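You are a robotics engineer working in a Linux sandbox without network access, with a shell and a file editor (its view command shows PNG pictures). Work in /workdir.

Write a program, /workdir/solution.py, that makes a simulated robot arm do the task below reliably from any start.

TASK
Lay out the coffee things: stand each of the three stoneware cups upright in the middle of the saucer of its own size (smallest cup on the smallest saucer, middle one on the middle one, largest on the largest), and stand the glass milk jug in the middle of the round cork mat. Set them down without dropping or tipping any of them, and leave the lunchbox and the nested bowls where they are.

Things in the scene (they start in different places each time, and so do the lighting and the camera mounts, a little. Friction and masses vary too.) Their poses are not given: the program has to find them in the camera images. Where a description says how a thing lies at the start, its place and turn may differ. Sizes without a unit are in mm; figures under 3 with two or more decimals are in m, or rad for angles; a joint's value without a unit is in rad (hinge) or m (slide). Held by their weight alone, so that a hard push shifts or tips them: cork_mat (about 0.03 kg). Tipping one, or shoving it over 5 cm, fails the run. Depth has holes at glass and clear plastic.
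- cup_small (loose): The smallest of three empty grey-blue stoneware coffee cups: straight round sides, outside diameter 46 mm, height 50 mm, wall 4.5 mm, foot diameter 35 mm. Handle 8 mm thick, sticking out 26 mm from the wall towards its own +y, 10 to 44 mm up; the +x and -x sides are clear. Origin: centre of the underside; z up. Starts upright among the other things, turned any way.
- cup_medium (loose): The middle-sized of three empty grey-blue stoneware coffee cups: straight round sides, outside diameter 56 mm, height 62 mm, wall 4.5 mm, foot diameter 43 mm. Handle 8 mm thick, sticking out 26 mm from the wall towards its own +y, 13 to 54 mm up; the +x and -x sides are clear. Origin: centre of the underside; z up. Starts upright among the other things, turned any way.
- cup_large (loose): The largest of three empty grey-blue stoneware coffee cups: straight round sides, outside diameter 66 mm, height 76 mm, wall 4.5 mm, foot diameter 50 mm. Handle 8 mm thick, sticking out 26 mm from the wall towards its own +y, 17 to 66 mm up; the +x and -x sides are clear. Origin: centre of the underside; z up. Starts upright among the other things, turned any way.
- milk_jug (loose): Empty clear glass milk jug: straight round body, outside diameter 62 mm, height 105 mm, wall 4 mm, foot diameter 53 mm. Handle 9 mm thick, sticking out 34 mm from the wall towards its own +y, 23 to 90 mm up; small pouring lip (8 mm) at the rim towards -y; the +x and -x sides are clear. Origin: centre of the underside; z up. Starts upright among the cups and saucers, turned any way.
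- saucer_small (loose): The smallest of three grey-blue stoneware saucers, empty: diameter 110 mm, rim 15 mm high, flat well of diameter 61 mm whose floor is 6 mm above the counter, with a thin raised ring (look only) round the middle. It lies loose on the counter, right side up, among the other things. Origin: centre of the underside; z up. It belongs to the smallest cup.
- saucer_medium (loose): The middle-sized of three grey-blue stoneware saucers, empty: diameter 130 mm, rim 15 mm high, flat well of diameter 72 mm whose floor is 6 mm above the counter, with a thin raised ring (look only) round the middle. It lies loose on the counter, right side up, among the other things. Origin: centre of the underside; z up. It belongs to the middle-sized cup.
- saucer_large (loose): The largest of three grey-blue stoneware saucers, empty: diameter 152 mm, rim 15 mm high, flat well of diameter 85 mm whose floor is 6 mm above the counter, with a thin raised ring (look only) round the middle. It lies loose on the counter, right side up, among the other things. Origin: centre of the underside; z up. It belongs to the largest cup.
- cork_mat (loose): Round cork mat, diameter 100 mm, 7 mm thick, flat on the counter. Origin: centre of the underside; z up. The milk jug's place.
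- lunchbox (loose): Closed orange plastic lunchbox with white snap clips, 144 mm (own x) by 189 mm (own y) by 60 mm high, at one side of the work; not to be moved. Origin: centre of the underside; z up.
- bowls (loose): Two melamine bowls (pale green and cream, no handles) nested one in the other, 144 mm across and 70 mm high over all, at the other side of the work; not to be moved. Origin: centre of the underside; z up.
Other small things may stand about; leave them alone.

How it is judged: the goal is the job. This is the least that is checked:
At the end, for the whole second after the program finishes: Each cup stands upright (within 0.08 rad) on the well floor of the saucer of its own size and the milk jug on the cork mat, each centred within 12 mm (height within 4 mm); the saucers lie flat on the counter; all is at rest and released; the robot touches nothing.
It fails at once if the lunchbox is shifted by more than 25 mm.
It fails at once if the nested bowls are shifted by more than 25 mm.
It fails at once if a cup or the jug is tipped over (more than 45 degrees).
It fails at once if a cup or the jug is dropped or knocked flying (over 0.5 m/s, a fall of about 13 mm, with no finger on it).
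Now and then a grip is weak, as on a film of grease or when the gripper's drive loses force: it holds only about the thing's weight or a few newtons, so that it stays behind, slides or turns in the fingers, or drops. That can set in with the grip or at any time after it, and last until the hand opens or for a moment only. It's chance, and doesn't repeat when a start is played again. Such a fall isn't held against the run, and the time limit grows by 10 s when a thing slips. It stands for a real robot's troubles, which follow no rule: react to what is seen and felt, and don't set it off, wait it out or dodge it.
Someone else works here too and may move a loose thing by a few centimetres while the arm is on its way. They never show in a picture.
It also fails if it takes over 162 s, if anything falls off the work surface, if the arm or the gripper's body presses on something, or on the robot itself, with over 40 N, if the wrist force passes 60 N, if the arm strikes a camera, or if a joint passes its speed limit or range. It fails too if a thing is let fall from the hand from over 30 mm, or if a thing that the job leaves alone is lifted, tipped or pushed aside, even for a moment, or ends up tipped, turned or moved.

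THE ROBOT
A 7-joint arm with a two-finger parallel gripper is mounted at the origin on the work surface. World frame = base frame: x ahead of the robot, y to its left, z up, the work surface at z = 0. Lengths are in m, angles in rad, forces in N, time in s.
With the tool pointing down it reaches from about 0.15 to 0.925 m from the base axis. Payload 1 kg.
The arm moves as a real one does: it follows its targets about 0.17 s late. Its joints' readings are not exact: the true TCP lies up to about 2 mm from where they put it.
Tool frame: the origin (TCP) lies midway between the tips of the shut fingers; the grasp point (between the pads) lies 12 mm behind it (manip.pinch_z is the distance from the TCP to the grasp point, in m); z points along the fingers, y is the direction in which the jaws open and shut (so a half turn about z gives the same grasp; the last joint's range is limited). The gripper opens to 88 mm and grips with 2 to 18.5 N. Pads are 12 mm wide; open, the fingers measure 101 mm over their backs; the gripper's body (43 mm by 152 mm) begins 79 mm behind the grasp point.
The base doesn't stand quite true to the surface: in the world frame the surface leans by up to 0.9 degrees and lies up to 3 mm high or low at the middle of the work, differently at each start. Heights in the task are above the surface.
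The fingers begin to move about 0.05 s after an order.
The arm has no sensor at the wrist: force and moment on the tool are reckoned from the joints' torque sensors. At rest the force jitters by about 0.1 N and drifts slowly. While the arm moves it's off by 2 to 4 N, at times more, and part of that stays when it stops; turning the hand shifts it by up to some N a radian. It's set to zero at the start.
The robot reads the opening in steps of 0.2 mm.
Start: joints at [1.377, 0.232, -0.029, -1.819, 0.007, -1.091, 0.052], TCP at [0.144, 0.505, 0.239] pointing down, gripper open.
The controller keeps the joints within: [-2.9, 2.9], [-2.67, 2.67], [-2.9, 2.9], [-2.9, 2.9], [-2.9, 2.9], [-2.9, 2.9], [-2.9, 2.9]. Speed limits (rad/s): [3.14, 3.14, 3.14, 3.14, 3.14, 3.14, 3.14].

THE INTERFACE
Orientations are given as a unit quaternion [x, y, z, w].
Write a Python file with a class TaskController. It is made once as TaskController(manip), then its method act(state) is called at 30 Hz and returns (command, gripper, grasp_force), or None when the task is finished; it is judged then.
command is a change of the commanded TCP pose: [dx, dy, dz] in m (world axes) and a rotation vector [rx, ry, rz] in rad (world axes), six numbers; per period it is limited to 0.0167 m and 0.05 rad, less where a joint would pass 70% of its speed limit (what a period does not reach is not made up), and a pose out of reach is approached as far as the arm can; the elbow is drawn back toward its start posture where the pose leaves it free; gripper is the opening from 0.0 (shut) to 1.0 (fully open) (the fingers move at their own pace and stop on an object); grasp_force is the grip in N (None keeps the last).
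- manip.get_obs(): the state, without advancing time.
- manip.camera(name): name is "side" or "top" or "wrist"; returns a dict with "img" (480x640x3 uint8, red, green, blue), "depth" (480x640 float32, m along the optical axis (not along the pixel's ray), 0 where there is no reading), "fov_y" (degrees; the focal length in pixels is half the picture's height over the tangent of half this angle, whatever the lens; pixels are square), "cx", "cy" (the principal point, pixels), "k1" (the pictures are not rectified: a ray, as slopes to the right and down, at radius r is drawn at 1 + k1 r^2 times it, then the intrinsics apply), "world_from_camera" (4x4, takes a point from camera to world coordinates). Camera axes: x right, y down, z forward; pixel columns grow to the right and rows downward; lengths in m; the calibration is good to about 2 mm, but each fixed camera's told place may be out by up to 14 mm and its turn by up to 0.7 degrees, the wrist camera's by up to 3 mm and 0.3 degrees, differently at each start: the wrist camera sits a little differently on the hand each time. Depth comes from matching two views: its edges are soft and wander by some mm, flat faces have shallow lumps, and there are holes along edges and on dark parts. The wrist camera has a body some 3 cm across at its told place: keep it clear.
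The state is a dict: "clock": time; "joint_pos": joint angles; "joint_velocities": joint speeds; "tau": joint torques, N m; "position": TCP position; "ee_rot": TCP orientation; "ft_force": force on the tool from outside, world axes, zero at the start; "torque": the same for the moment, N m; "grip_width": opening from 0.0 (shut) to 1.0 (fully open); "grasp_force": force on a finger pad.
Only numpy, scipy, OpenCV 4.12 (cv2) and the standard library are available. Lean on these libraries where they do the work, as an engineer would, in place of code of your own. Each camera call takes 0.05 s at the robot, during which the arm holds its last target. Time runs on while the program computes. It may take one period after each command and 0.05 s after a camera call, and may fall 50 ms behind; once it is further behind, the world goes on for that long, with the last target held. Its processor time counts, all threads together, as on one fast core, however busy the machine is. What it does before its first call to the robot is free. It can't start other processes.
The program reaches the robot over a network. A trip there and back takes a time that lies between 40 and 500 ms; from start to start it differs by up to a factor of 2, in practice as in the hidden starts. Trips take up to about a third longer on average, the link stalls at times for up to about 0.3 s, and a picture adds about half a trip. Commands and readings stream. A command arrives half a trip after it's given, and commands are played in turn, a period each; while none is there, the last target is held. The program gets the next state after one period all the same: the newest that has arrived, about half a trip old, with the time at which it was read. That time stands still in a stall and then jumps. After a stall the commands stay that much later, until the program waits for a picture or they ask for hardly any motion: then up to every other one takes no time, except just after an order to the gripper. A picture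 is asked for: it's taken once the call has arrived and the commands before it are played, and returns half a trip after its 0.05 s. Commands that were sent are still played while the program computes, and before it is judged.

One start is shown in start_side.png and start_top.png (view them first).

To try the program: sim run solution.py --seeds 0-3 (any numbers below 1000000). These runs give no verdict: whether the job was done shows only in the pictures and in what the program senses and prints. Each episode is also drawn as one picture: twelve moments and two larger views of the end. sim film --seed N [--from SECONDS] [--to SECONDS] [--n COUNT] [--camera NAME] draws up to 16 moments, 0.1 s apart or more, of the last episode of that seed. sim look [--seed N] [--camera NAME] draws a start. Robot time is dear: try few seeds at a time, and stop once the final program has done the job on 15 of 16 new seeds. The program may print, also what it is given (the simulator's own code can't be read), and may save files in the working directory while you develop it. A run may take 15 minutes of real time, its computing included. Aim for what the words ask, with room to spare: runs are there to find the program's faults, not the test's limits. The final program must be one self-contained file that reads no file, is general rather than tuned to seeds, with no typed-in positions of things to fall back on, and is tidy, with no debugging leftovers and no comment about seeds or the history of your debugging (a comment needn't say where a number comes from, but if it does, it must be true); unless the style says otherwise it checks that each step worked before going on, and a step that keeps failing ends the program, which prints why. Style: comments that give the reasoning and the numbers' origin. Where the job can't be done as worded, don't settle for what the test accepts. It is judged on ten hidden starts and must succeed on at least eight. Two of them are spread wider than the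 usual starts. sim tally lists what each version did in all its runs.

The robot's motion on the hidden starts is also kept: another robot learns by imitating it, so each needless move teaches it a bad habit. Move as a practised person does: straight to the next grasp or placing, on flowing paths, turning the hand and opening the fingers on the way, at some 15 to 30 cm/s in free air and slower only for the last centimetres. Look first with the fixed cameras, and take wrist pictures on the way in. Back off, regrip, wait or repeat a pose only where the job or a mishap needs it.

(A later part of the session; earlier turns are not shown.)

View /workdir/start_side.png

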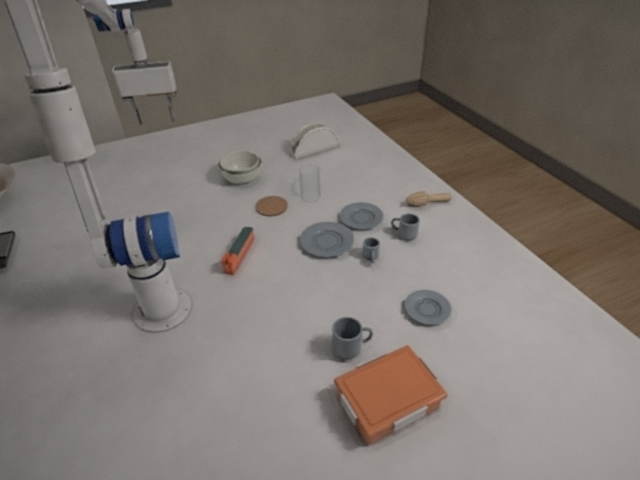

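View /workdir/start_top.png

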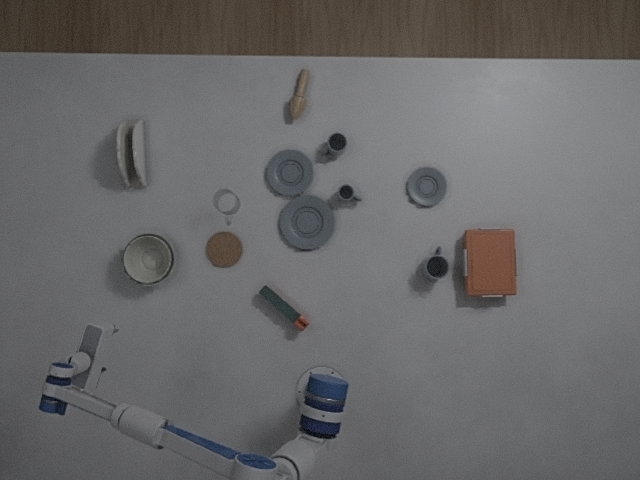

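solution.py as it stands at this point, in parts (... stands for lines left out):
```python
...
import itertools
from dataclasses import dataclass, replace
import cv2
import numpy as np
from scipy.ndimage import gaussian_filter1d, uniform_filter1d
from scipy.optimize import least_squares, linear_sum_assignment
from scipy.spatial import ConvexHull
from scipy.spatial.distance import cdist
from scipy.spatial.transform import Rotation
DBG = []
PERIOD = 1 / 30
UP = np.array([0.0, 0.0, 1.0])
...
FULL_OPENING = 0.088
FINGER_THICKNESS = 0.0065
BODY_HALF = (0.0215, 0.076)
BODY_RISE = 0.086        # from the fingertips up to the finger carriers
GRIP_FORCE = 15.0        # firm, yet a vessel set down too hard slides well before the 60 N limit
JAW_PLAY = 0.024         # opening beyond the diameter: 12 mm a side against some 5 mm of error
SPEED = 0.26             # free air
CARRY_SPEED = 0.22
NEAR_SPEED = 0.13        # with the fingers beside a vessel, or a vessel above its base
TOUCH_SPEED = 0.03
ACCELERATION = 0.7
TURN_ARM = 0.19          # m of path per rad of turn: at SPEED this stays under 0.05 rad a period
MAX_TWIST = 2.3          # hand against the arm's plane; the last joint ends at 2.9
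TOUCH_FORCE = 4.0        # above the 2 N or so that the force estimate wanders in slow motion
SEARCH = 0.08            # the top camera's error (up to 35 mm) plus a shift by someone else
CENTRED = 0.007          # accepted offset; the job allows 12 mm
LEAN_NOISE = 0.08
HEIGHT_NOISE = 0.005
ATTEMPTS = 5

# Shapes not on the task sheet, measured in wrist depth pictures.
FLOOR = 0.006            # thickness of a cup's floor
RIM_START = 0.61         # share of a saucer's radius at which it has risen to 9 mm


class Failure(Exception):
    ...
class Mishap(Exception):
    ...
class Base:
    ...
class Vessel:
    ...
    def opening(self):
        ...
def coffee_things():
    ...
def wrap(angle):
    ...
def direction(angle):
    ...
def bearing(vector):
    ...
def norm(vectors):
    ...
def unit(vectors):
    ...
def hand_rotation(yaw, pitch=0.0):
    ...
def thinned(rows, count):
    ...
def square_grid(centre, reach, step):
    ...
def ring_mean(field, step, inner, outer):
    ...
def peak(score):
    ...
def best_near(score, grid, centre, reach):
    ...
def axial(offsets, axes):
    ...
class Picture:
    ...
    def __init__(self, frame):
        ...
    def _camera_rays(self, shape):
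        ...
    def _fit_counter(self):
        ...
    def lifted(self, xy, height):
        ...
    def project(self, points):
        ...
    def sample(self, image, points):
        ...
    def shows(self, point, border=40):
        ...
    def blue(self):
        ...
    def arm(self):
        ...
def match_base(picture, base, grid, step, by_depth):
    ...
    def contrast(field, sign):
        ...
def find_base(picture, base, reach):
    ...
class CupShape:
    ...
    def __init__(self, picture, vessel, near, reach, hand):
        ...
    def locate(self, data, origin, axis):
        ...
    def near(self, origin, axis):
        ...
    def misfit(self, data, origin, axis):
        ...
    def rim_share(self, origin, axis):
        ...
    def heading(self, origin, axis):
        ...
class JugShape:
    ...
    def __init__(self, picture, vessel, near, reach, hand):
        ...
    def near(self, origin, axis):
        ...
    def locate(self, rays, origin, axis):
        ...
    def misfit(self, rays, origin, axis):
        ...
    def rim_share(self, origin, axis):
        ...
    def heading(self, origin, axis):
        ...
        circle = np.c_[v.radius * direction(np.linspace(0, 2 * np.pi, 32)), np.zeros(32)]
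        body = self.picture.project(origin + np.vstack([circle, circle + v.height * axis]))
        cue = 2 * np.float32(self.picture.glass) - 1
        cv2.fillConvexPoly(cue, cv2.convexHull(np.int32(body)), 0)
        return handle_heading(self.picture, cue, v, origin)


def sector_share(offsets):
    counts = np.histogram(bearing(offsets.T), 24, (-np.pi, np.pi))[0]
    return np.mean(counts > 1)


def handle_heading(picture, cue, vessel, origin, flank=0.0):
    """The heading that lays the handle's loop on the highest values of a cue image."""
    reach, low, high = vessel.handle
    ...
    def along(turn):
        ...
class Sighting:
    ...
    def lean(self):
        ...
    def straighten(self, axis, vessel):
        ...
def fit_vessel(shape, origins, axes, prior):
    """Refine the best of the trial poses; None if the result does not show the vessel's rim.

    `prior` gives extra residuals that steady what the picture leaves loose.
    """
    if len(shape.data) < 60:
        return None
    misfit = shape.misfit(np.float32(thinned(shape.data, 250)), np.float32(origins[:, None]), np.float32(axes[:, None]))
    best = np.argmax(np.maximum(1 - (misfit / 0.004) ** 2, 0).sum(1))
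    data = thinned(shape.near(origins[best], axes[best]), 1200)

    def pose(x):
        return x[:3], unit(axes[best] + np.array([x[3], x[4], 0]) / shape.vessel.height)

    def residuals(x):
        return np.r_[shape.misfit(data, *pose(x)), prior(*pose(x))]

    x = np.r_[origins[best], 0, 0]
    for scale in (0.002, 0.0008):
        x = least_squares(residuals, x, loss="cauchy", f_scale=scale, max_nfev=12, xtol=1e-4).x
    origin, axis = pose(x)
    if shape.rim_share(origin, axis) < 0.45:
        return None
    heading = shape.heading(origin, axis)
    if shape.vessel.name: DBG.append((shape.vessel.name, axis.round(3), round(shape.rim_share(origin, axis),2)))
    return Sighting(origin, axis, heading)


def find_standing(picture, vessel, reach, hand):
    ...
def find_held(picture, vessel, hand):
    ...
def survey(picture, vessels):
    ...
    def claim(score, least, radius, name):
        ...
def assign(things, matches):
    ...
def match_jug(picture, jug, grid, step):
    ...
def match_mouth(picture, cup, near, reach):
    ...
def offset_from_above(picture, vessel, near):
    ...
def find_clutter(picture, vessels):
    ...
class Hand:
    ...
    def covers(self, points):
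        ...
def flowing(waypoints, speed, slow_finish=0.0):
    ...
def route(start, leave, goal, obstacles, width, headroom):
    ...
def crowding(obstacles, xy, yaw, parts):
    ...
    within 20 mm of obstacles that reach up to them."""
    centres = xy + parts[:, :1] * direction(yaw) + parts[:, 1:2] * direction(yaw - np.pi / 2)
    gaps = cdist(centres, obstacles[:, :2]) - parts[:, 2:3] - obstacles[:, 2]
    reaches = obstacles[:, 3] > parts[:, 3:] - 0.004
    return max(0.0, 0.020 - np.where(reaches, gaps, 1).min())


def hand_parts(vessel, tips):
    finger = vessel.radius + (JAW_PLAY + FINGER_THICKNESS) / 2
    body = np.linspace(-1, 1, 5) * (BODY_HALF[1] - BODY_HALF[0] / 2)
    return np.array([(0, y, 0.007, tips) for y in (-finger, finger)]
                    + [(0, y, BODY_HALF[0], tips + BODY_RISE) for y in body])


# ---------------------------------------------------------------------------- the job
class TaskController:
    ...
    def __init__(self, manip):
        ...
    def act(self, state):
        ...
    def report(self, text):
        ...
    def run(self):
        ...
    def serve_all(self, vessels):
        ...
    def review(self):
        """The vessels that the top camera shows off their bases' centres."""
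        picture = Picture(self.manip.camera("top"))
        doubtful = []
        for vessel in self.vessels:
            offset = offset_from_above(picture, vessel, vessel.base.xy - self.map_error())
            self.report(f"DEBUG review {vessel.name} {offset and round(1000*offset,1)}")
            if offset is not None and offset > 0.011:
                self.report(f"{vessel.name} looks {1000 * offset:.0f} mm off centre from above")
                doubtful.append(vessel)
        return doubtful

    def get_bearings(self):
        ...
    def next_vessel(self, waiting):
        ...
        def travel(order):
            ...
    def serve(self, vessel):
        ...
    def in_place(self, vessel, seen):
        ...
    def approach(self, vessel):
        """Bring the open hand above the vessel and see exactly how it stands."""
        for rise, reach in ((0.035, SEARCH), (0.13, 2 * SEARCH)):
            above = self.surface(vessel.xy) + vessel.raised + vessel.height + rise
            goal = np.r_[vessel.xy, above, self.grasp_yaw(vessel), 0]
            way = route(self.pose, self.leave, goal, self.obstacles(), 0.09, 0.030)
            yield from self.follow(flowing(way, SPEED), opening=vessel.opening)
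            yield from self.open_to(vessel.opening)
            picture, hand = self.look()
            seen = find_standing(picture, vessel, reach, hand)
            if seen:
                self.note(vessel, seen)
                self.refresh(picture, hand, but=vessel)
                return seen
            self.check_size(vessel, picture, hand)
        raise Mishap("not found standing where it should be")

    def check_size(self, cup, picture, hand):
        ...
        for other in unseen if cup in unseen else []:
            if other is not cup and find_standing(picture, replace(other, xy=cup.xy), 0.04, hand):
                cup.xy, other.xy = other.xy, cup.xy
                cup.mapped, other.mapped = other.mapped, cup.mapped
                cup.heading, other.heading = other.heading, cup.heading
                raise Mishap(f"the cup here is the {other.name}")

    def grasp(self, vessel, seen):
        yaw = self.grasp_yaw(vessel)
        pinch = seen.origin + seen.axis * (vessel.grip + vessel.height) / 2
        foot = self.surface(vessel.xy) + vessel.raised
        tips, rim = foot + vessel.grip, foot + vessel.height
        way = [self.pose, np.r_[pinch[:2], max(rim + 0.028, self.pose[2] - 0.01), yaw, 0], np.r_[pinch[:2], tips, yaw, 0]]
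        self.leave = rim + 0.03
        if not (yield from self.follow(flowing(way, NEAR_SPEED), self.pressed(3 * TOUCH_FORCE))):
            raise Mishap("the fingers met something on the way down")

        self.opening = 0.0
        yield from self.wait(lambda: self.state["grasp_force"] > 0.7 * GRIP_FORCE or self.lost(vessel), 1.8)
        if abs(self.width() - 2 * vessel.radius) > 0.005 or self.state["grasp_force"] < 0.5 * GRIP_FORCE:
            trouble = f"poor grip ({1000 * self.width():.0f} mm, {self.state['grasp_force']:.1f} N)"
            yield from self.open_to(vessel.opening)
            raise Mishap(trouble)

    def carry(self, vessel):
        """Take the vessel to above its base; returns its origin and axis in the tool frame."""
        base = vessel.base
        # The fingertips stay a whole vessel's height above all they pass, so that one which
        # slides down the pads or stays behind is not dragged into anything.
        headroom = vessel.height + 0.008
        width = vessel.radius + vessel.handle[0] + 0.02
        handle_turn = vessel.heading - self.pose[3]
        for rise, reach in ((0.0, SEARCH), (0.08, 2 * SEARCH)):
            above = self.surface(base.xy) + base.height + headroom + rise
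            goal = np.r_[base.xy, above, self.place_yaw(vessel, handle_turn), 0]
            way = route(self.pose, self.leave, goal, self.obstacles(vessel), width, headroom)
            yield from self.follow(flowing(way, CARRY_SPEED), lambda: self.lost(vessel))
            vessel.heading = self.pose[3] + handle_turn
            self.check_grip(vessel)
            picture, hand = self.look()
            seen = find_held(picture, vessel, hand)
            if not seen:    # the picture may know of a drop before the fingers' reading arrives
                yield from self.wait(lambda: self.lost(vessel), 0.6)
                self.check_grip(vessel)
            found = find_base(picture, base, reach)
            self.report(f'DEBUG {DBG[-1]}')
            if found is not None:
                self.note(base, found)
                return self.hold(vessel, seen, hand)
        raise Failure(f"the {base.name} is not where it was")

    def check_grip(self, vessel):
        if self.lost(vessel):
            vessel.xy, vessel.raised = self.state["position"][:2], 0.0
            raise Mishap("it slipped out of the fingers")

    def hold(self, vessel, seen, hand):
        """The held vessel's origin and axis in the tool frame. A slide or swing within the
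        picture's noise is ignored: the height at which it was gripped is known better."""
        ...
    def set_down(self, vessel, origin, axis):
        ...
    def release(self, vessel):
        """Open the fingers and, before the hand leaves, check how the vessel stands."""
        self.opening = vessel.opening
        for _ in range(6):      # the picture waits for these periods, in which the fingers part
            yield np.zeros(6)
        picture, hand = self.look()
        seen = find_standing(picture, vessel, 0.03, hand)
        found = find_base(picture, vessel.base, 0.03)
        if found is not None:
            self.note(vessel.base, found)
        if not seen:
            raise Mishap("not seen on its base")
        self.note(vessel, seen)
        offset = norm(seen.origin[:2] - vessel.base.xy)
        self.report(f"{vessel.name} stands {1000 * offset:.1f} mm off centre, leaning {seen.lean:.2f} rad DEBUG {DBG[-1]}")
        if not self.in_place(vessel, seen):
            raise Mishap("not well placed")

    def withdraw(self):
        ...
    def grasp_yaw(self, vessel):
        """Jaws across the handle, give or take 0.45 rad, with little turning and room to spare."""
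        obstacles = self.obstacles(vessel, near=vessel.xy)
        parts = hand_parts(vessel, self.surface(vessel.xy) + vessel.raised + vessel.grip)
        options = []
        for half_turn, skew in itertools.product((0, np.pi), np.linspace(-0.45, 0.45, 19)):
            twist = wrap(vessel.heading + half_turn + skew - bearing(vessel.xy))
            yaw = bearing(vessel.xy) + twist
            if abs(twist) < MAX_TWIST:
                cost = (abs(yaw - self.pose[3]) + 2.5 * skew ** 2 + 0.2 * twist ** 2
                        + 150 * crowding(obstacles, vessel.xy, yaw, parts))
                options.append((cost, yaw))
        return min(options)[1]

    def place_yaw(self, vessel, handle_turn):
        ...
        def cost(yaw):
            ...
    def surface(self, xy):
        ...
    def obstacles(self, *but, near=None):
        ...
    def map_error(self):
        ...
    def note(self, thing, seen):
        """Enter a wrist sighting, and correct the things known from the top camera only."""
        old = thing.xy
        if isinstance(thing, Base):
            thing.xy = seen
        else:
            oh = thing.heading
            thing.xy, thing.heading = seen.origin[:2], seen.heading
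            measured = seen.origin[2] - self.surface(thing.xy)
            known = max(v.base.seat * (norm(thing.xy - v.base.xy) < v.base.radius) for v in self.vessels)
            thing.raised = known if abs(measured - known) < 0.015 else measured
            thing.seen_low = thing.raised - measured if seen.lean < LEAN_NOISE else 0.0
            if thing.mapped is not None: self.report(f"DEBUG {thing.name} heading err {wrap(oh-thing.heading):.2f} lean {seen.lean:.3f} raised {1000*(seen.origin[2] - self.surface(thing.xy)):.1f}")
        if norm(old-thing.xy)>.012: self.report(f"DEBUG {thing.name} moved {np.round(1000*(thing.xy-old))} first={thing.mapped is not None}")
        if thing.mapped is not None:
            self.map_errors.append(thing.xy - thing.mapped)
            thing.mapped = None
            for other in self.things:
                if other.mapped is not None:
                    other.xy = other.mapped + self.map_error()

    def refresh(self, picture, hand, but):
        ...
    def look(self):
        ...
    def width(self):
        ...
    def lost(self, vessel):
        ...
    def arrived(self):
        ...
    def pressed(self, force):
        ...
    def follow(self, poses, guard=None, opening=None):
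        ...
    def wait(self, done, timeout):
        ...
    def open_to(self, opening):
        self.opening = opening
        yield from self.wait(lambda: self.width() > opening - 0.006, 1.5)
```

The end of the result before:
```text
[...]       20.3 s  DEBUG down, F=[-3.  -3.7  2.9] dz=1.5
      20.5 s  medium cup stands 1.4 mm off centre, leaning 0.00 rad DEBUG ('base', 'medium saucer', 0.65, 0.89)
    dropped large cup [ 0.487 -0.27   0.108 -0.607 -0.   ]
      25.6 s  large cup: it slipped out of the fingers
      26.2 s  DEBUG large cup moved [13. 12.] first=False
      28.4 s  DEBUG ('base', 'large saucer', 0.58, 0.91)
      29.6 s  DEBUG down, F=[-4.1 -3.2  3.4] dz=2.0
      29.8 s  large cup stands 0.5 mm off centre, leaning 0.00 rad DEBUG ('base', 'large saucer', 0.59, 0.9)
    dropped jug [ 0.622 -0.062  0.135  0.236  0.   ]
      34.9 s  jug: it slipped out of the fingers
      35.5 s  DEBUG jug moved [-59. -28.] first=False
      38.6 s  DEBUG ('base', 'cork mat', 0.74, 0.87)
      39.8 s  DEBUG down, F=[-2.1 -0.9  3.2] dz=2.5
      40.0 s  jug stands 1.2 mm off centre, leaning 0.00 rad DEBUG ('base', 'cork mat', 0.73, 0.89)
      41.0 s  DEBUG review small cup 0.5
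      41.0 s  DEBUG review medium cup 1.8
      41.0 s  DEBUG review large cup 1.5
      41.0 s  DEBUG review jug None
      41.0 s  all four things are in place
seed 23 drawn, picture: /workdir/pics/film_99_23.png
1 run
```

```bash
cd /workdir; cp solution.py dbg_solution.py; python3 - <<'E'
s=open('solution.py').read()
def rep(a,b):
    global s
    assert s.count(a)==1,a
    s=s.replace(a,b)
rep(" DEBUG {DBG[-1]}\")","\")")
s=''.join(l for l in s.splitlines(True) if 'DBG' not in l and 'DEBUG' not in l)
rep("        old = thing.xy\n","")
rep("            oh = thing.heading\n","")
rep('''    heading = shape.heading(origin, axis)
    return Sighting(origin, axis, heading)''','''    return Sighting(origin, axis, shape.heading(origin, axis))''')
rep('raise Mishap("not found standing where it should be")','raise Failure(f"the {vessel.name} is not standing where it should be; it may have fallen over")')
rep('''        picture, hand = self.look()
        seen = find_standing(picture, vessel, 0.03, hand)''','''        picture, hand = self.look()
        yield from self.open_to(vessel.opening)
        seen = find_standing(picture, vessel, 0.03, hand)''')
rep('''        yield from self.wait(lambda: self.width() > opening - 0.006, 1.5)''','''        if not (yield from self.wait(lambda: self.width() > opening - 0.006, 3.0)):
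            raise Failure("the fingers do not open")''')
rep('''LEAN_NOISE = 0.08
HEIGHT_NOISE = 0.005
''','''LEAN_NOISE = 0.08        # upright vessels read up to about 0.03 rad in wrist pictures
HEIGHT_NOISE = 0.005     # wrist depth can be out by some 2 % of a quarter metre
''')
rep('''        """Bring the open hand above the vessel and see exactly how it stands."""''','''        """Bring the open hand above the vessel and see exactly how it stands. Only if it is not
        there does the hand rise for a wider view."""''')
rep('''    def grasp(self, vessel, seen):
''','''    def grasp(self, vessel, seen):
        """Centre the fingers while still above the rim, go down beside the wall and grip."""
''')
rep('''    def check_grip(self, vessel):
''','''    def check_grip(self, vessel):
        """A lost vessel is looked for under the hand."""
''')
rep('''            measured = seen.origin[2]''','''            # It stands on the counter or on a base, whose heights are known better than they are seen.
            measured = seen.origin[2]''')
rep('''        """Jaws across the handle, give or take 0.45 rad, with little turning and room to spare."""''','''        """Jaws square to the handle, give or take 0.45 rad, with little turning and room to spare.
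        Costs are in rad of turning: a neighbour that would be touched weighs about a half turn."""''')
rep('''def hand_parts(vessel, tips):
''','''def hand_parts(vessel, tips):
    """The open fingers and the body as upright cylinders, for `crowding`."""
''')
rep('''def sector_share(offsets):
''','''def sector_share(offsets):
    """The share of 24 sectors round a centre that have points in them."""
''')
rep('''            if offset is not None and offset > 0.011:''','''            if offset is not None and offset > 0.011:    # a centred one reads up to about 6 mm''')
open('solution.py','w').write(s)
E
cat solution.py; awk 'length>120' solution.py
```

```bash
cd /workdir; cat > pl.py <<'E'
import pickle,sys,cv2,numpy as np
rows=[]
for s in sys.argv[1:]:
    log,pics=pickle.load(open(f'data/r{s}.pkl','rb'))
    T=np.array([l[0]['clock'] for l in log]); X=np.array([l[0]['position'] for l in log]); Y=np.array([l[1][3] for l in log]); G=np.array([l[0]['grip_width'] for l in log])
    _,k=np.unique(T,return_index=True); T,X,Y,G=T[k],X[k],Y[k],G[k]
    t=np.arange(T[0],T[-1],.05); x=np.stack([np.interp(t,T,c) for c in X.T],1); v=np.linalg.norm(np.gradient(x,t,axis=0),axis=1)
    im=np.full((400,1900,3),255,np.uint8)
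    for y in range(0,400,100): cv2.line(im,(0,390-y),(1400,390-y),(220,220,220))
    for tt,y,c in ((t,v*1000,(0,0,255)),(T,X[:,2]*1000,(255,0,0)),(T,Y*40+300,(0,150,0)),(T,G*40,(0,0,0))): cv2.polylines(im,[np.int32(np.c_[tt*40,390-y])],0,c)
    cv2.polylines(im,[np.int32(np.c_[1680-X[:,1]*450,390-X[:,0]*450])],0,(0,0,0)); rows.append(im)
cv2.imwrite('m.png',np.vstack(rows))
E
python3 pl.py 13 15 16
```

View /workdir/m.png

```text
"""Stand three cups on their saucers and the glass jug on the cork mat.

The top camera gives a rough map. Each vessel is then fetched in one cycle, with three wrist
pictures: one on the way in (where it really stands), one above its place (where the place is
and how the vessel hangs in the fingers) and one as the fingers open (did it work).
A "vessel" is a cup or the jug, a "base" a saucer or the mat. Units: m, rad, N, s.
"""
import itertools
from dataclasses import dataclass, replace

import cv2
import numpy as np
from scipy.ndimage import gaussian_filter1d, uniform_filter1d
from scipy.optimize import least_squares, linear_sum_assignment
from scipy.spatial import ConvexHull
from scipy.spatial.distance import cdist
from scipy.spatial.transform import Rotation

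PERIOD = 1 / 30
UP = np.array([0.0, 0.0, 1.0])

# The hand, from the task sheet; BODY_RISE was measured in wrist depth pictures.
FULL_OPENING = 0.088
FINGER_THICKNESS = 0.0065
BODY_HALF = (0.0215, 0.076)
BODY_RISE = 0.086        # from the fingertips up to the finger carriers

GRIP_FORCE = 15.0        # firm, yet a vessel set down too hard slides well before the 60 N limit
JAW_PLAY = 0.024         # opening beyond the diameter: 12 mm a side against some 5 mm of error
SPEED = 0.26             # free air
CARRY_SPEED = 0.22
NEAR_SPEED = 0.13        # with the fingers beside a vessel, or a vessel above its base
TOUCH_SPEED = 0.03
ACCELERATION = 0.7
TURN_ARM = 0.19          # m of path per rad of turn: at SPEED this stays under 0.05 rad a period
MAX_TWIST = 2.3          # hand against the arm's plane; the last joint ends at 2.9
TOUCH_FORCE = 4.0        # above the 2 N or so that the force estimate wanders in slow motion
SEARCH = 0.08            # the top camera's error (up to 35 mm) plus a shift by someone else
CENTRED = 0.007          # accepted offset; the job allows 12 mm
LEAN_NOISE = 0.08        # upright vessels read up to about 0.03 rad in wrist pictures
HEIGHT_NOISE = 0.005     # wrist depth can be out by some 2 % of a quarter metre
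ATTEMPTS = 5

# Shapes not on the task sheet, measured in wrist depth pictures.
FLOOR = 0.006            # thickness of a cup's floor
RIM_START = 0.61         # share of a saucer's radius at which it has risen to 9 mm


class Failure(Exception):
    """The job cannot go on."""


class Mishap(Exception):
    """This attempt went wrong, but another may work."""


@dataclass(eq=False)
class Base:
    name: str
    radius: float
    height: float
    seat: float                  # height of the face that the vessel stands on
    cork: bool = False
    xy: np.ndarray = None
    mapped: np.ndarray = None    # where the top camera put it, until the wrist camera has seen it


@dataclass(eq=False)
class Vessel:
    name: str
    radius: float
    height: float
    wall: float
    handle: tuple                # reach from the wall, lowest and highest point
    grip: float                  # height of the fingertips above the underside
    base: Base
    glass: bool = False
    xy: np.ndarray = None
    mapped: np.ndarray = None
    heading: float = 0.0         # direction of the handle
    raised: float = 0.0          # underside above the counter
    seen_low: float = 0.0        # by how much its last sighting sank into what it stood on

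    @property
    def opening(self):
        return min(2 * self.radius + JAW_PLAY, FULL_OPENING)


def coffee_things():
    """Sizes from the task sheet. The grips are deep, so that much of the 52 mm pads bears and
    a vessel can slide 30 mm or more before it is lost, yet the tips stay clear of the saucers."""
    return [
        Vessel("small cup", 0.023, 0.050, 0.0045, (0.026, 0.010, 0.044), 0.020,
               Base("small saucer", 0.055, 0.015, 0.006)),
        Vessel("medium cup", 0.028, 0.062, 0.0045, (0.026, 0.013, 0.054), 0.026,
               Base("medium saucer", 0.065, 0.015, 0.006)),
        Vessel("large cup", 0.033, 0.076, 0.0045, (0.026, 0.017, 0.066), 0.035,
               Base("large saucer", 0.076, 0.015, 0.006)),
        Vessel("jug", 0.031, 0.105, 0.004, (0.034, 0.023, 0.090), 0.060,
               Base("cork mat", 0.050, 0.007, 0.007, cork=True), glass=True),
    ]


# ---------------------------------------------------------------------------- geometry

def wrap(angle):
    return (angle + np.pi) % (2 * np.pi) - np.pi


def direction(angle):
    return np.stack([np.cos(angle), np.sin(angle)], -1)


def bearing(vector):
    return np.arctan2(vector[1], vector[0])


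def norm(vectors):
    return np.linalg.norm(vectors, axis=-1)


def unit(vectors):
    return vectors / norm(vectors)[..., None]


def hand_rotation(yaw, pitch=0.0):
    """Fingers down, tool x along the yaw, then pitched about the axis of the jaws."""
    return Rotation.from_euler("ZXY", [yaw, np.pi, pitch])


def thinned(rows, count):
    return rows[::len(rows) // count + 1]


def square_grid(centre, reach, step):
    side = np.arange(-reach, reach + step / 2, step)
    return centre + np.stack(np.meshgrid(side, side, indexing="ij"), -1)


def ring_mean(field, step, inner, outer):
    """For each cell of a square grid, the mean of the field over a ring around it."""
    n = int(outer / step) + 1
    r = np.hypot(*np.mgrid[-n:n + 1, -n:n + 1]) * step
    kernel = np.clip((outer - r) / step + 0.5, 0, 1)
    if inner > 0:
        kernel *= np.clip((r - inner) / step + 0.5, 0, 1)
    return cv2.filter2D(field, -1, np.float32(kernel / kernel.sum()), borderType=cv2.BORDER_REPLICATE)


def peak(score):
    return np.unravel_index(np.argmax(score), score.shape)


def best_near(score, grid, centre, reach):
    """The highest score within reach of a point, and where it is."""
    best = peak(np.where(norm(grid - centre) < reach, score, -np.inf))
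    return score[best], grid[best]


def axial(offsets, axes):
    """Distance from an axis and height along it."""
    z = (offsets * axes).sum(-1)
    return np.sqrt(np.maximum((offsets ** 2).sum(-1) - z ** 2, 0)), z


# ---------------------------------------------------------------------------- seeing

class Picture:
    """One camera frame with its points in the world, the counter's plane and colour cues."""

    _slopes = {}

    def __init__(self, frame):
        self.pose = frame["world_from_camera"]
        self.eye = self.pose[:3, 3]
        self.k1 = frame["k1"]
        depth = frame["depth"]
        focal = depth.shape[0] / 2 / np.tan(np.radians(frame["fov_y"]) / 2)
        self.matrix = np.array([[focal, 0, frame["cx"]], [0, focal, frame["cy"]], [0, 0, 1]])
        self.rays = self._camera_rays(depth.shape) @ np.float32(self.pose[:3, :3].T)
        self.points = self.rays * depth[..., None] + np.float32(self.eye)
        self.valid = depth > 0
        self.plane = self._fit_counter()
        self.heights = self.points @ np.float32([*-self.plane[:2], 1]) - np.float32(self.plane[2])

        # Log blue minus log red ignores shadows. Against the counter it reads about +0.09 on
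        # stoneware and below -0.4 on cork.
        logs = cv2.log(cv2.GaussianBlur(np.float32(frame["img"]), (0, 0), 0.7) + 8)
        self.brightness = logs[..., 1].copy()
        tint = logs[..., 2] - logs[..., 0]
        bare = self.valid & (abs(self.heights) < 0.004)
        self.tint = tint - np.median(tint[::4, ::4][bare[::4, ::4]])
        self.glass = np.uint8(~self.valid)      # glass leaves solid holes in the depth

    def _camera_rays(self, shape):
        key = (self.k1, self.matrix.tobytes())
        if key not in self._slopes:
            pixels = np.float32(np.indices(shape)[::-1].reshape(2, -1).T)
            slopes = cv2.undistortPoints(pixels[:, None], self.matrix, np.array([self.k1, 0, 0, 0]))
            self._slopes[key] = np.dstack([slopes.reshape(*shape, 2), np.ones(shape, np.float32)])
        return self._slopes[key]

    def _fit_counter(self):
        """z = a x + b y + c. Heights are taken from each picture's own plane, which cancels
        the lean of the base and most of the camera's mounting error."""
        points = self.points[::5, ::5][self.valid[::5, ::5]].astype(float)
        points = points[abs(points[:, 2]) < 0.05]
        design = np.c_[points[:, :2], np.ones(len(points))]
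        plane = np.array([0, 0, np.percentile(points[:, 2], 35)])
        noise = 0.002 + 0.003 * self.eye[2]     # depth gets lumpier with distance
        for band in (4, 2, 1.5, 1, 1):
            keep = abs(points[:, 2] - design @ plane) < band * noise
            plane = np.linalg.lstsq(design[keep], points[keep, 2], rcond=None)[0]
        return plane

    def lifted(self, xy, height):
        """The world points at a height above the counter."""
        z = xy @ self.plane[:2] + self.plane[2] + height
        return np.concatenate([xy, np.asarray(z)[..., None]], -1)

    def project(self, points):
        local = (points - self.eye) @ self.pose[:3, :3]
        slopes = local[..., :2] / local[..., 2:]
        # Far outside the view the distortion formula would fold points back into it.
        stretch = 1 + self.k1 * np.minimum((slopes ** 2).sum(-1, keepdims=True), 2)
        return slopes * stretch * self.matrix[0, 0] + self.matrix[:2, 2]

    def sample(self, image, points):
        """The image's values at a 2-D array of world points, 0 outside the view."""
        return cv2.remap(np.float32(image), np.float32(self.project(points)), None, cv2.INTER_LINEAR)

    def shows(self, point, border=40):
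        pixel = self.project(point)
        return np.all(pixel > border) and np.all(pixel < np.array(self.valid.shape[::-1]) - border)

    def blue(self):
        return np.clip(self.tint / 0.06, 0, 1)

    def arm(self):
        """Where a fixed camera sees the arm, taller than any of the things, and its ragged edge."""
        return cv2.dilate(np.uint8(self.valid & (self.heights > 0.18)), np.ones((21, 21), np.uint8))


def match_base(picture, base, grid, step, by_depth):
    """Score map of a base's shape over a grid, and how well the best cell agrees with it.

    Pixels vote for (+1) or against (-1); those covered by something tall abstain, so a base
    that is half hidden by the vessel in the hand is still found.
    """
    inner = 0.0
    tall = picture.valid & (picture.heights > (0.020 if by_depth else 0.035))
    if base.cork:
        votes = np.clip(-picture.tint / 0.2 - 1, -1, 1) * ~tall
    elif by_depth:
        votes = np.where(picture.heights > 0.009, 1, -1) * (picture.valid & ~tall)
        inner = RIM_START * base.radius
    else:
        votes = (2 * picture.blue() - 1) * ~tall
    votes = picture.sample(votes, picture.lifted(grid, base.height - 0.002))

    def contrast(field, sign):
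        edge = ring_mean(field, step, base.radius - 0.010, base.radius)
        face = ring_mean(field, step, inner, base.radius)
        around = ring_mean(field, step, base.radius, base.radius + 0.010)
        if inner:
            around = (2 * around + ring_mean(field, step, inner - 0.010, inner)) / 3
        return (edge + face) / 4 + sign * around / 2

    return contrast(votes, -1), contrast(abs(votes), 1)


def find_base(picture, base, reach):
    """A base's centre in a wrist picture, or None."""
    step = 0.0015
    grid = square_grid(base.xy, reach + base.radius + 0.01, step)
    score, visible = match_base(picture, base, grid, step, by_depth=True)
    score[norm(grid - base.xy) > reach] = -1
    best = peak(cv2.GaussianBlur(score, (0, 0), 1))
    if visible[best] > 0.2 and score[best] > 0.7 * visible[best]:
        return grid[best]
    return None


class CupShape:
    """Compares the depth points of a wrist picture with a cup at trial poses."""

    def __init__(self, picture, vessel, near, reach, hand):
        self.vessel, self.eye = vessel, np.float32(picture.eye)
        points, heights = picture.points[::2, ::2], picture.heights[::2, ::2]
        keep = picture.valid[::2, ::2] & (heights > 0.003) & (norm(points[..., :2] - near) < reach + vessel.radius + 0.035)
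        keep[keep] = ~hand.covers(points[keep])
        # Below 19 mm the saucers would confuse the search; the fit takes the cup's floor from there.
        self.data = points[keep & (heights > 0.019)].astype(float)
        self.low = points[keep & (heights <= 0.019)].astype(float)

    def locate(self, data, origin, axis):
        return axial(data - origin, axis)

    def near(self, origin, axis):
        inside = self.locate(self.low, origin, axis)[0] < self.vessel.radius - 0.008
        return np.vstack([self.data[abs(self.misfit(self.data, origin, axis)) < 0.010], self.low[inside]])

    def misfit(self, data, origin, axis):
        """Distance to the rim, the floor or that face of the wall which looks at the camera."""
        v = self.vessel
        r, z = self.locate(data, origin, axis)
        outward = data - origin - z[..., None] * axis
        outer = ((self.eye - data) * outward).sum(-1) > 0
        wall = np.hypot(r - np.where(outer, v.radius, v.radius - v.wall), z - np.clip(z, FLOOR, v.height))
        rim = np.hypot(r - np.clip(r, v.radius - v.wall, v.radius), z - v.height)
        floor = np.where(r < v.radius - v.wall, abs(z - FLOOR), 1.0)
        return np.minimum(np.minimum(wall, rim), floor)

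    def rim_share(self, origin, axis):
        """How much of the rim is seen where the pose puts it."""
        v = self.vessel
        r, z = self.locate(self.data, origin, axis)
        on_wall = abs(r - v.radius + v.wall / 2) < 0.0035
        on_rim = on_wall & (abs(z - v.height + 0.002) < 0.004)
        if (on_wall & (abs(z - v.height - 0.008) < 0.004)).sum() > 0.2 * on_rim.sum():
            return 0.0      # the wall goes on above: something taller
        return sector_share(self.data[on_rim] - origin - v.height * axis)

    def heading(self, origin, axis):
        """The direction in which a thin blade of points sticks out from the wall."""
        v = self.vessel
        r, z = self.locate(self.data, origin, axis)
        keep = (abs(r - v.radius - 0.016) < 0.011) & (z > 0.4 * v.height) & (z < v.height)
        offsets = (self.data - origin - z[:, None] * axis)[keep, :2]
        angles = np.radians(np.arange(0, 360, 3))
        ahead = direction(angles) @ offsets.T > 0
        aside = abs(direction(angles + np.pi / 2) @ offsets.T)
        score = (ahead * ((aside < 0.006) - 0.5 * (aside < 0.018))).sum(1)
        return angles[np.argmax(gaussian_filter1d(score, 1.5, mode="wrap"))]


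class JugShape:
    """Compares the outline of the depth holes with the jug at trial poses.

    The hole is the silhouette of the wall; the floor, seen through the mouth, has depth.
    """

    def __init__(self, picture, vessel, near, reach, hand):
        self.vessel, self.picture = vessel, picture
        solid = cv2.morphologyEx(picture.glass, cv2.MORPH_OPEN, np.ones((5, 5), np.uint8))
        outline = cv2.morphologyEx(solid, cv2.MORPH_GRADIENT, cv2.getStructuringElement(cv2.MORPH_CROSS, (3, 3)))
        self.data = picture.rays[outline > 0].astype(float)

    def near(self, origin, axis):
        return self.data[abs(self.misfit(self.data, origin, axis)) < 0.010]
< truncated lines 351-761 >
... < CENTRED and seen.lean < LEAN_NOISE

    # ------------------------------------------------------------ the steps

    def approach(self, vessel):
        """Bring the open hand above the vessel and see exactly how it stands. Only if it is not
        there does the hand rise for a wider view."""
        for rise, reach in ((0.035, SEARCH), (0.13, 2 * SEARCH)):
            above = self.surface(vessel.xy) + vessel.raised + vessel.height + rise
            goal = np.r_[vessel.xy, above, self.grasp_yaw(vessel), 0]
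            way = route(self.pose, self.leave, goal, self.obstacles(), 0.09, 0.030)
            yield from self.follow(flowing(way, SPEED), opening=vessel.opening)
            yield from self.open_to(vessel.opening)
            picture, hand = self.look()
            seen = find_standing(picture, vessel, reach, hand)
            if seen:
                self.note(vessel, seen)
                self.refresh(picture, hand, but=vessel)
                return seen
            self.check_size(vessel, picture, hand)
        raise Failure(f"the {vessel.name} is not standing where it should be; it may have fallen over")

    def check_size(self, cup, picture, hand):
        """If another cup stands where the top camera put this one, the two change places on the map."""
        unseen = [v for v in self.vessels if v.mapped is not None and not v.glass]
        for other in unseen if cup in unseen else []:
            if other is not cup and find_standing(picture, replace(other, xy=cup.xy), 0.04, hand):
                cup.xy, other.xy = other.xy, cup.xy
                cup.mapped, other.mapped = other.mapped, cup.mapped
                cup.heading, other.heading = other.heading, cup.heading
                raise Mishap(f"the cup here is the {other.name}")

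    def grasp(self, vessel, seen):
        """Centre the fingers while still above the rim, go down beside the wall and grip."""
        yaw = self.grasp_yaw(vessel)
        pinch = seen.origin + seen.axis * (vessel.grip + vessel.height) / 2
        foot = self.surface(vessel.xy) + vessel.raised
        tips, rim = foot + vessel.grip, foot + vessel.height
        way = [self.pose, np.r_[pinch[:2], max(rim + 0.028, self.pose[2] - 0.01), yaw, 0], np.r_[pinch[:2], tips, yaw, 0]]
        self.leave = rim + 0.03
        if not (yield from self.follow(flowing(way, NEAR_SPEED), self.pressed(3 * TOUCH_FORCE))):
            raise Mishap("the fingers met something on the way down")

        self.opening = 0.0
        yield from self.wait(lambda: self.state["grasp_force"] > 0.7 * GRIP_FORCE or self.lost(vessel), 1.8)
        if abs(self.width() - 2 * vessel.radius) > 0.005 or self.state["grasp_force"] < 0.5 * GRIP_FORCE:
            trouble = f"poor grip ({1000 * self.width():.0f} mm, {self.state['grasp_force']:.1f} N)"
            yield from self.open_to(vessel.opening)
            raise Mishap(trouble)

    def carry(self, vessel):
        """Take the vessel to above its base; returns its origin and axis in the tool frame."""
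        base = vessel.base
        # The fingertips stay a whole vessel's height above all they pass, so that one which
        # slides down the pads or stays behind is not dragged into anything.
        headroom = vessel.height + 0.008
        width = vessel.radius + vessel.handle[0] + 0.02
        handle_turn = vessel.heading - self.pose[3]
        for rise, reach in ((0.0, SEARCH), (0.08, 2 * SEARCH)):
            above = self.surface(base.xy) + base.height + headroom + rise
            goal = np.r_[base.xy, above, self.place_yaw(vessel, handle_turn), 0]
            way = route(self.pose, self.leave, goal, self.obstacles(vessel), width, headroom)
            yield from self.follow(flowing(way, CARRY_SPEED), lambda: self.lost(vessel))
            vessel.heading = self.pose[3] + handle_turn
            self.check_grip(vessel)
            picture, hand = self.look()
            seen = find_held(picture, vessel, hand)
            if not seen:    # the picture may know of a drop before the fingers' reading arrives
                yield from self.wait(lambda: self.lost(vessel), 0.6)
                self.check_grip(vessel)
            found = find_base(picture, base, reach)
            if found is not None:
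                self.note(base, found)
                return self.hold(vessel, seen, hand)
        raise Failure(f"the {base.name} is not where it was")

    def check_grip(self, vessel):
        """A lost vessel is looked for under the hand."""
        if self.lost(vessel):
            vessel.xy, vessel.raised = self.state["position"][:2], 0.0
            raise Mishap("it slipped out of the fingers")

    def hold(self, vessel, seen, hand):
        """The held vessel's origin and axis in the tool frame. A slide or swing within the
        picture's noise is ignored: the height at which it was gripped is known better."""
        if not seen:
            return np.array([0, 0, vessel.grip]), -UP
        swung = seen.lean > LEAN_NOISE
        if not swung:
            seen.straighten(UP, vessel)
        to_tool = hand.rotation.inv()
        origin = to_tool.apply(seen.origin + vessel.seen_low * UP - hand.position)
        slide = origin[2] - vessel.grip
        if swung or abs(slide) > HEIGHT_NOISE:
            self.report(f"{vessel.name} has slid {1000 * slide:.0f} mm and swung {seen.lean:.2f} rad in the fingers")
        else:
            origin[2] = vessel.grip
        return origin, to_tool.apply(seen.axis)

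    def set_down(self, vessel, origin, axis):
        """Lower the vessel, upright, until the base is felt to carry it."""
        base = vessel.base
        yaw, pitch = self.pose[3], np.arctan2(axis[0], -axis[2])
        seat = np.r_[base.xy, self.surface(base.xy) + base.seat]
        # The arm settles about 1 mm above its target, so aim that much lower.
        goal = np.r_[seat - hand_rotation(yaw, pitch).apply(origin) - 0.001 * UP, yaw, pitch]
        above = np.r_[goal[:2], max(goal[2] + 0.025, self.pose[2] - 0.01), goal[3:]]
        self.leave = seat[2] + vessel.height + 0.03
        touched, struck = self.pressed(TOUCH_FORCE), self.pressed(2 * TOUCH_FORCE)
        yield from self.follow(flowing([self.pose, above, goal], NEAR_SPEED, slow_finish=0.005),
                               lambda: struck() or self.lost(vessel))
        yield from self.wait(lambda: touched() or self.lost(vessel) or self.arrived(), 1.0)
        # If nothing is felt yet, creep on at 7 mm/s, slowly enough for the late news of the touch.
        # A weak grip never reports one, so 10 mm, twice the height's noise, is the end of it.
        creep = np.linspace(self.pose, self.pose - [0, 0, 2 * HEIGHT_NOISE, 0, 0], 43)
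        yield from self.follow(creep, lambda: touched() or self.lost(vessel))
        self.check_grip(vessel)
        vessel.xy, vessel.raised = base.xy, base.seat

    def release(self, vessel):
        """Open the fingers and, before the hand leaves, check how the vessel stands."""
        self.opening = vessel.opening
        for _ in range(6):      # the picture waits for these periods, in which the fingers part
            yield np.zeros(6)
        picture, hand = self.look()
        yield from self.open_to(vessel.opening)
        seen = find_standing(picture, vessel, 0.03, hand)
        found = find_base(picture, vessel.base, 0.03)
        if found is not None:
            self.note(vessel.base, found)
        if not seen:
            raise Mishap("not seen on its base")
        self.note(vessel, seen)
        offset = norm(seen.origin[:2] - vessel.base.xy)
        self.report(f"{vessel.name} stands {1000 * offset:.1f} mm off centre, leaning {seen.lean:.2f} rad")
        if not self.in_place(vessel, seen):
            raise Mishap("not well placed")

    def withdraw(self):
        goal = self.pose.copy()
        goal[2], goal[4] = self.leave + 0.03, 0
        yield from self.follow(flowing([self.pose, goal], SPEED))

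    # ------------------------------------------------------------ choices

    def grasp_yaw(self, vessel):
        """Jaws square to the handle, give or take 0.45 rad, with little turning and room to spare.
        Costs are in rad of turning: a neighbour that would be touched weighs about a half turn."""
        obstacles = self.obstacles(vessel, near=vessel.xy)
        parts = hand_parts(vessel, self.surface(vessel.xy) + vessel.raised + vessel.grip)
        options = []
        for half_turn, skew in itertools.product((0, np.pi), np.linspace(-0.45, 0.45, 19)):
            twist = wrap(vessel.heading + half_turn + skew - bearing(vessel.xy))
            yaw = bearing(vessel.xy) + twist
            if abs(twist) < MAX_TWIST:
                cost = (abs(yaw - self.pose[3]) + 2.5 * skew ** 2 + 0.2 * twist ** 2
                        + 150 * crowding(obstacles, vessel.xy, yaw, parts))
                options.append((cost, yaw))
        return min(options)[1]

    def place_yaw(self, vessel, handle_turn):
        """As little turning as keeps the hand and the handle clear of the neighbours."""
        xy = vessel.base.xy
        obstacles = self.obstacles(vessel, vessel.base, near=xy)
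        seat = self.surface(xy) + vessel.base.seat
        handle = (vessel.radius + vessel.handle[0] - 0.008) * direction(-handle_turn)
        parts = np.vstack([hand_parts(vessel, seat + vessel.grip), [*handle, 0.008, seat + vessel.handle[1]]])

        def cost(yaw):
            return (abs(yaw - self.pose[3]) + 0.35 * (yaw - bearing(xy)) ** 2
                    + 150 * crowding(obstacles, xy, yaw, parts))
        return min(bearing(xy) + np.linspace(-MAX_TWIST, MAX_TWIST, 47), key=cost)

    # ------------------------------------------------------------ the map

    def surface(self, xy):
        return xy @ self.plane[:2] + self.plane[2]

    def obstacles(self, *but, near=None):
        """Rows of x, y, radius and top (world z) for everything but the given things."""
        rows = [(*self.pose[:2], 0.0, 0.0)]      # the bare counter
        for thing in self.things:
            if thing in but:
                continue
            if isinstance(thing, Base):
                rows.append((*thing.xy, thing.radius, thing.height))
            else:
                reach, _, top = thing.handle
                rows.append((*thing.xy, thing.radius + 0.008 * thing.glass, thing.raised + thing.height))
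                handle = thing.xy + (thing.radius + reach / 2) * direction(thing.heading)
                rows.append((*handle, reach / 2, thing.raised + top))
        rows = np.vstack([rows, self.clutter + np.r_[self.map_error(), 0, 0]])
        rows[:, 3] += self.surface(rows[:, :2])
        if near is not None:
            keep = norm(rows[:, :2] - near) < 0.2
            keep[0] = True
            rows = rows[keep]
        return rows

    def map_error(self):
        """The top camera's offset. With few sightings one may be of a thing that was shifted,
        so "no offset" gets a vote too while their number is even."""
        votes = self.map_errors + [np.zeros(2)] * (1 - len(self.map_errors) % 2)
        return np.median(votes, axis=0)

    def note(self, thing, seen):
        """Enter a wrist sighting, and correct the things known from the top camera only."""
        if isinstance(thing, Base):
            thing.xy = seen
        else:
            thing.xy, thing.heading = seen.origin[:2], seen.heading
            # It stands on the counter or on a base, whose heights are known better than they are seen.
            measured = seen.origin[2] - self.surface(thing.xy)
            known = max(v.base.seat * (norm(thing.xy - v.base.xy) < v.base.radius) for v in self.vessels)
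            thing.raised = known if abs(measured - known) < 0.015 else measured
            thing.seen_low = thing.raised - measured if seen.lean < LEAN_NOISE else 0.0
        if thing.mapped is not None:
            self.map_errors.append(thing.xy - thing.mapped)
            thing.mapped = None
            for other in self.things:
                if other.mapped is not None:
                    other.xy = other.mapped + self.map_error()

    def refresh(self, picture, hand, but):
        """Update whatever else the wrist picture happens to show well."""
        for thing in self.things:
            if thing is but or not picture.shows(picture.lifted(thing.xy, thing.height)):
                continue
            if isinstance(thing, Base):
                seen = find_base(picture, thing, 0.05)
            else:
                seen = find_standing(picture, thing, 0.05, hand)
                if seen:    # from the side the handle may be hidden
                    seen.heading = thing.heading
            if seen is not None:
                self.note(thing, seen)

    # ------------------------------------------------------------ the robot

    def look(self):
        picture = Picture(self.manip.camera("wrist"))
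        self.plane = picture.plane
        tool = picture.pose @ np.linalg.inv(self.mount)
        return picture, Hand(tool[:3, 3], Rotation.from_matrix(tool[:3, :3]), max(self.opening, self.width()))

    def width(self):
        return self.state["grip_width"] * FULL_OPENING

    def lost(self, vessel):
        return self.width() < 2 * vessel.radius - 0.010

    def arrived(self):
        return norm(self.state["position"] - self.pose[:3]) < 0.0015

    def pressed(self, force):
        """A test for whether the upward force has grown by this much from now on."""
        rest = self.state["ft_force"][2]
        return lambda: self.state["ft_force"][2] - rest > force

    def follow(self, poses, guard=None, opening=None):
        """Play poses; False if the guard stopped it. A new opening is set once the fingers are free."""
        for pose in poses:
            if guard and guard():
                return False
            if opening and self.state["position"][2] > self.leave - 0.025:
                self.opening = opening
            turn = hand_rotation(*pose[3:]) * hand_rotation(*self.pose[3:]).inv()
            command = np.r_[pose[:3] - self.pose[:3], turn.as_rotvec()]
            self.pose = pose
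            yield command
        return True

    def wait(self, done, timeout):
        """Hold still until the test passes (True) or the robot's clock has run out (False)."""
        end = self.state["clock"] + timeout
        while not done():
            if self.state["clock"] > end:
                return False
            yield np.zeros(6)
        return True

    def open_to(self, opening):
        self.opening = opening
        if not (yield from self.wait(lambda: self.width() > opening - 0.006, 3.0)):
            raise Failure("the fingers do not open")
        keep = picture.valid[::2, ::2] & (heights > 0.003) & (norm(points[..., :2] - near) < reach + vessel.radius + 0.035)
        way = [self.pose, np.r_[pinch[:2], max(rim + 0.028, self.pose[2] - 0.01), yaw, 0], np.r_[pinch[:2], tips, yaw, 0]]
```

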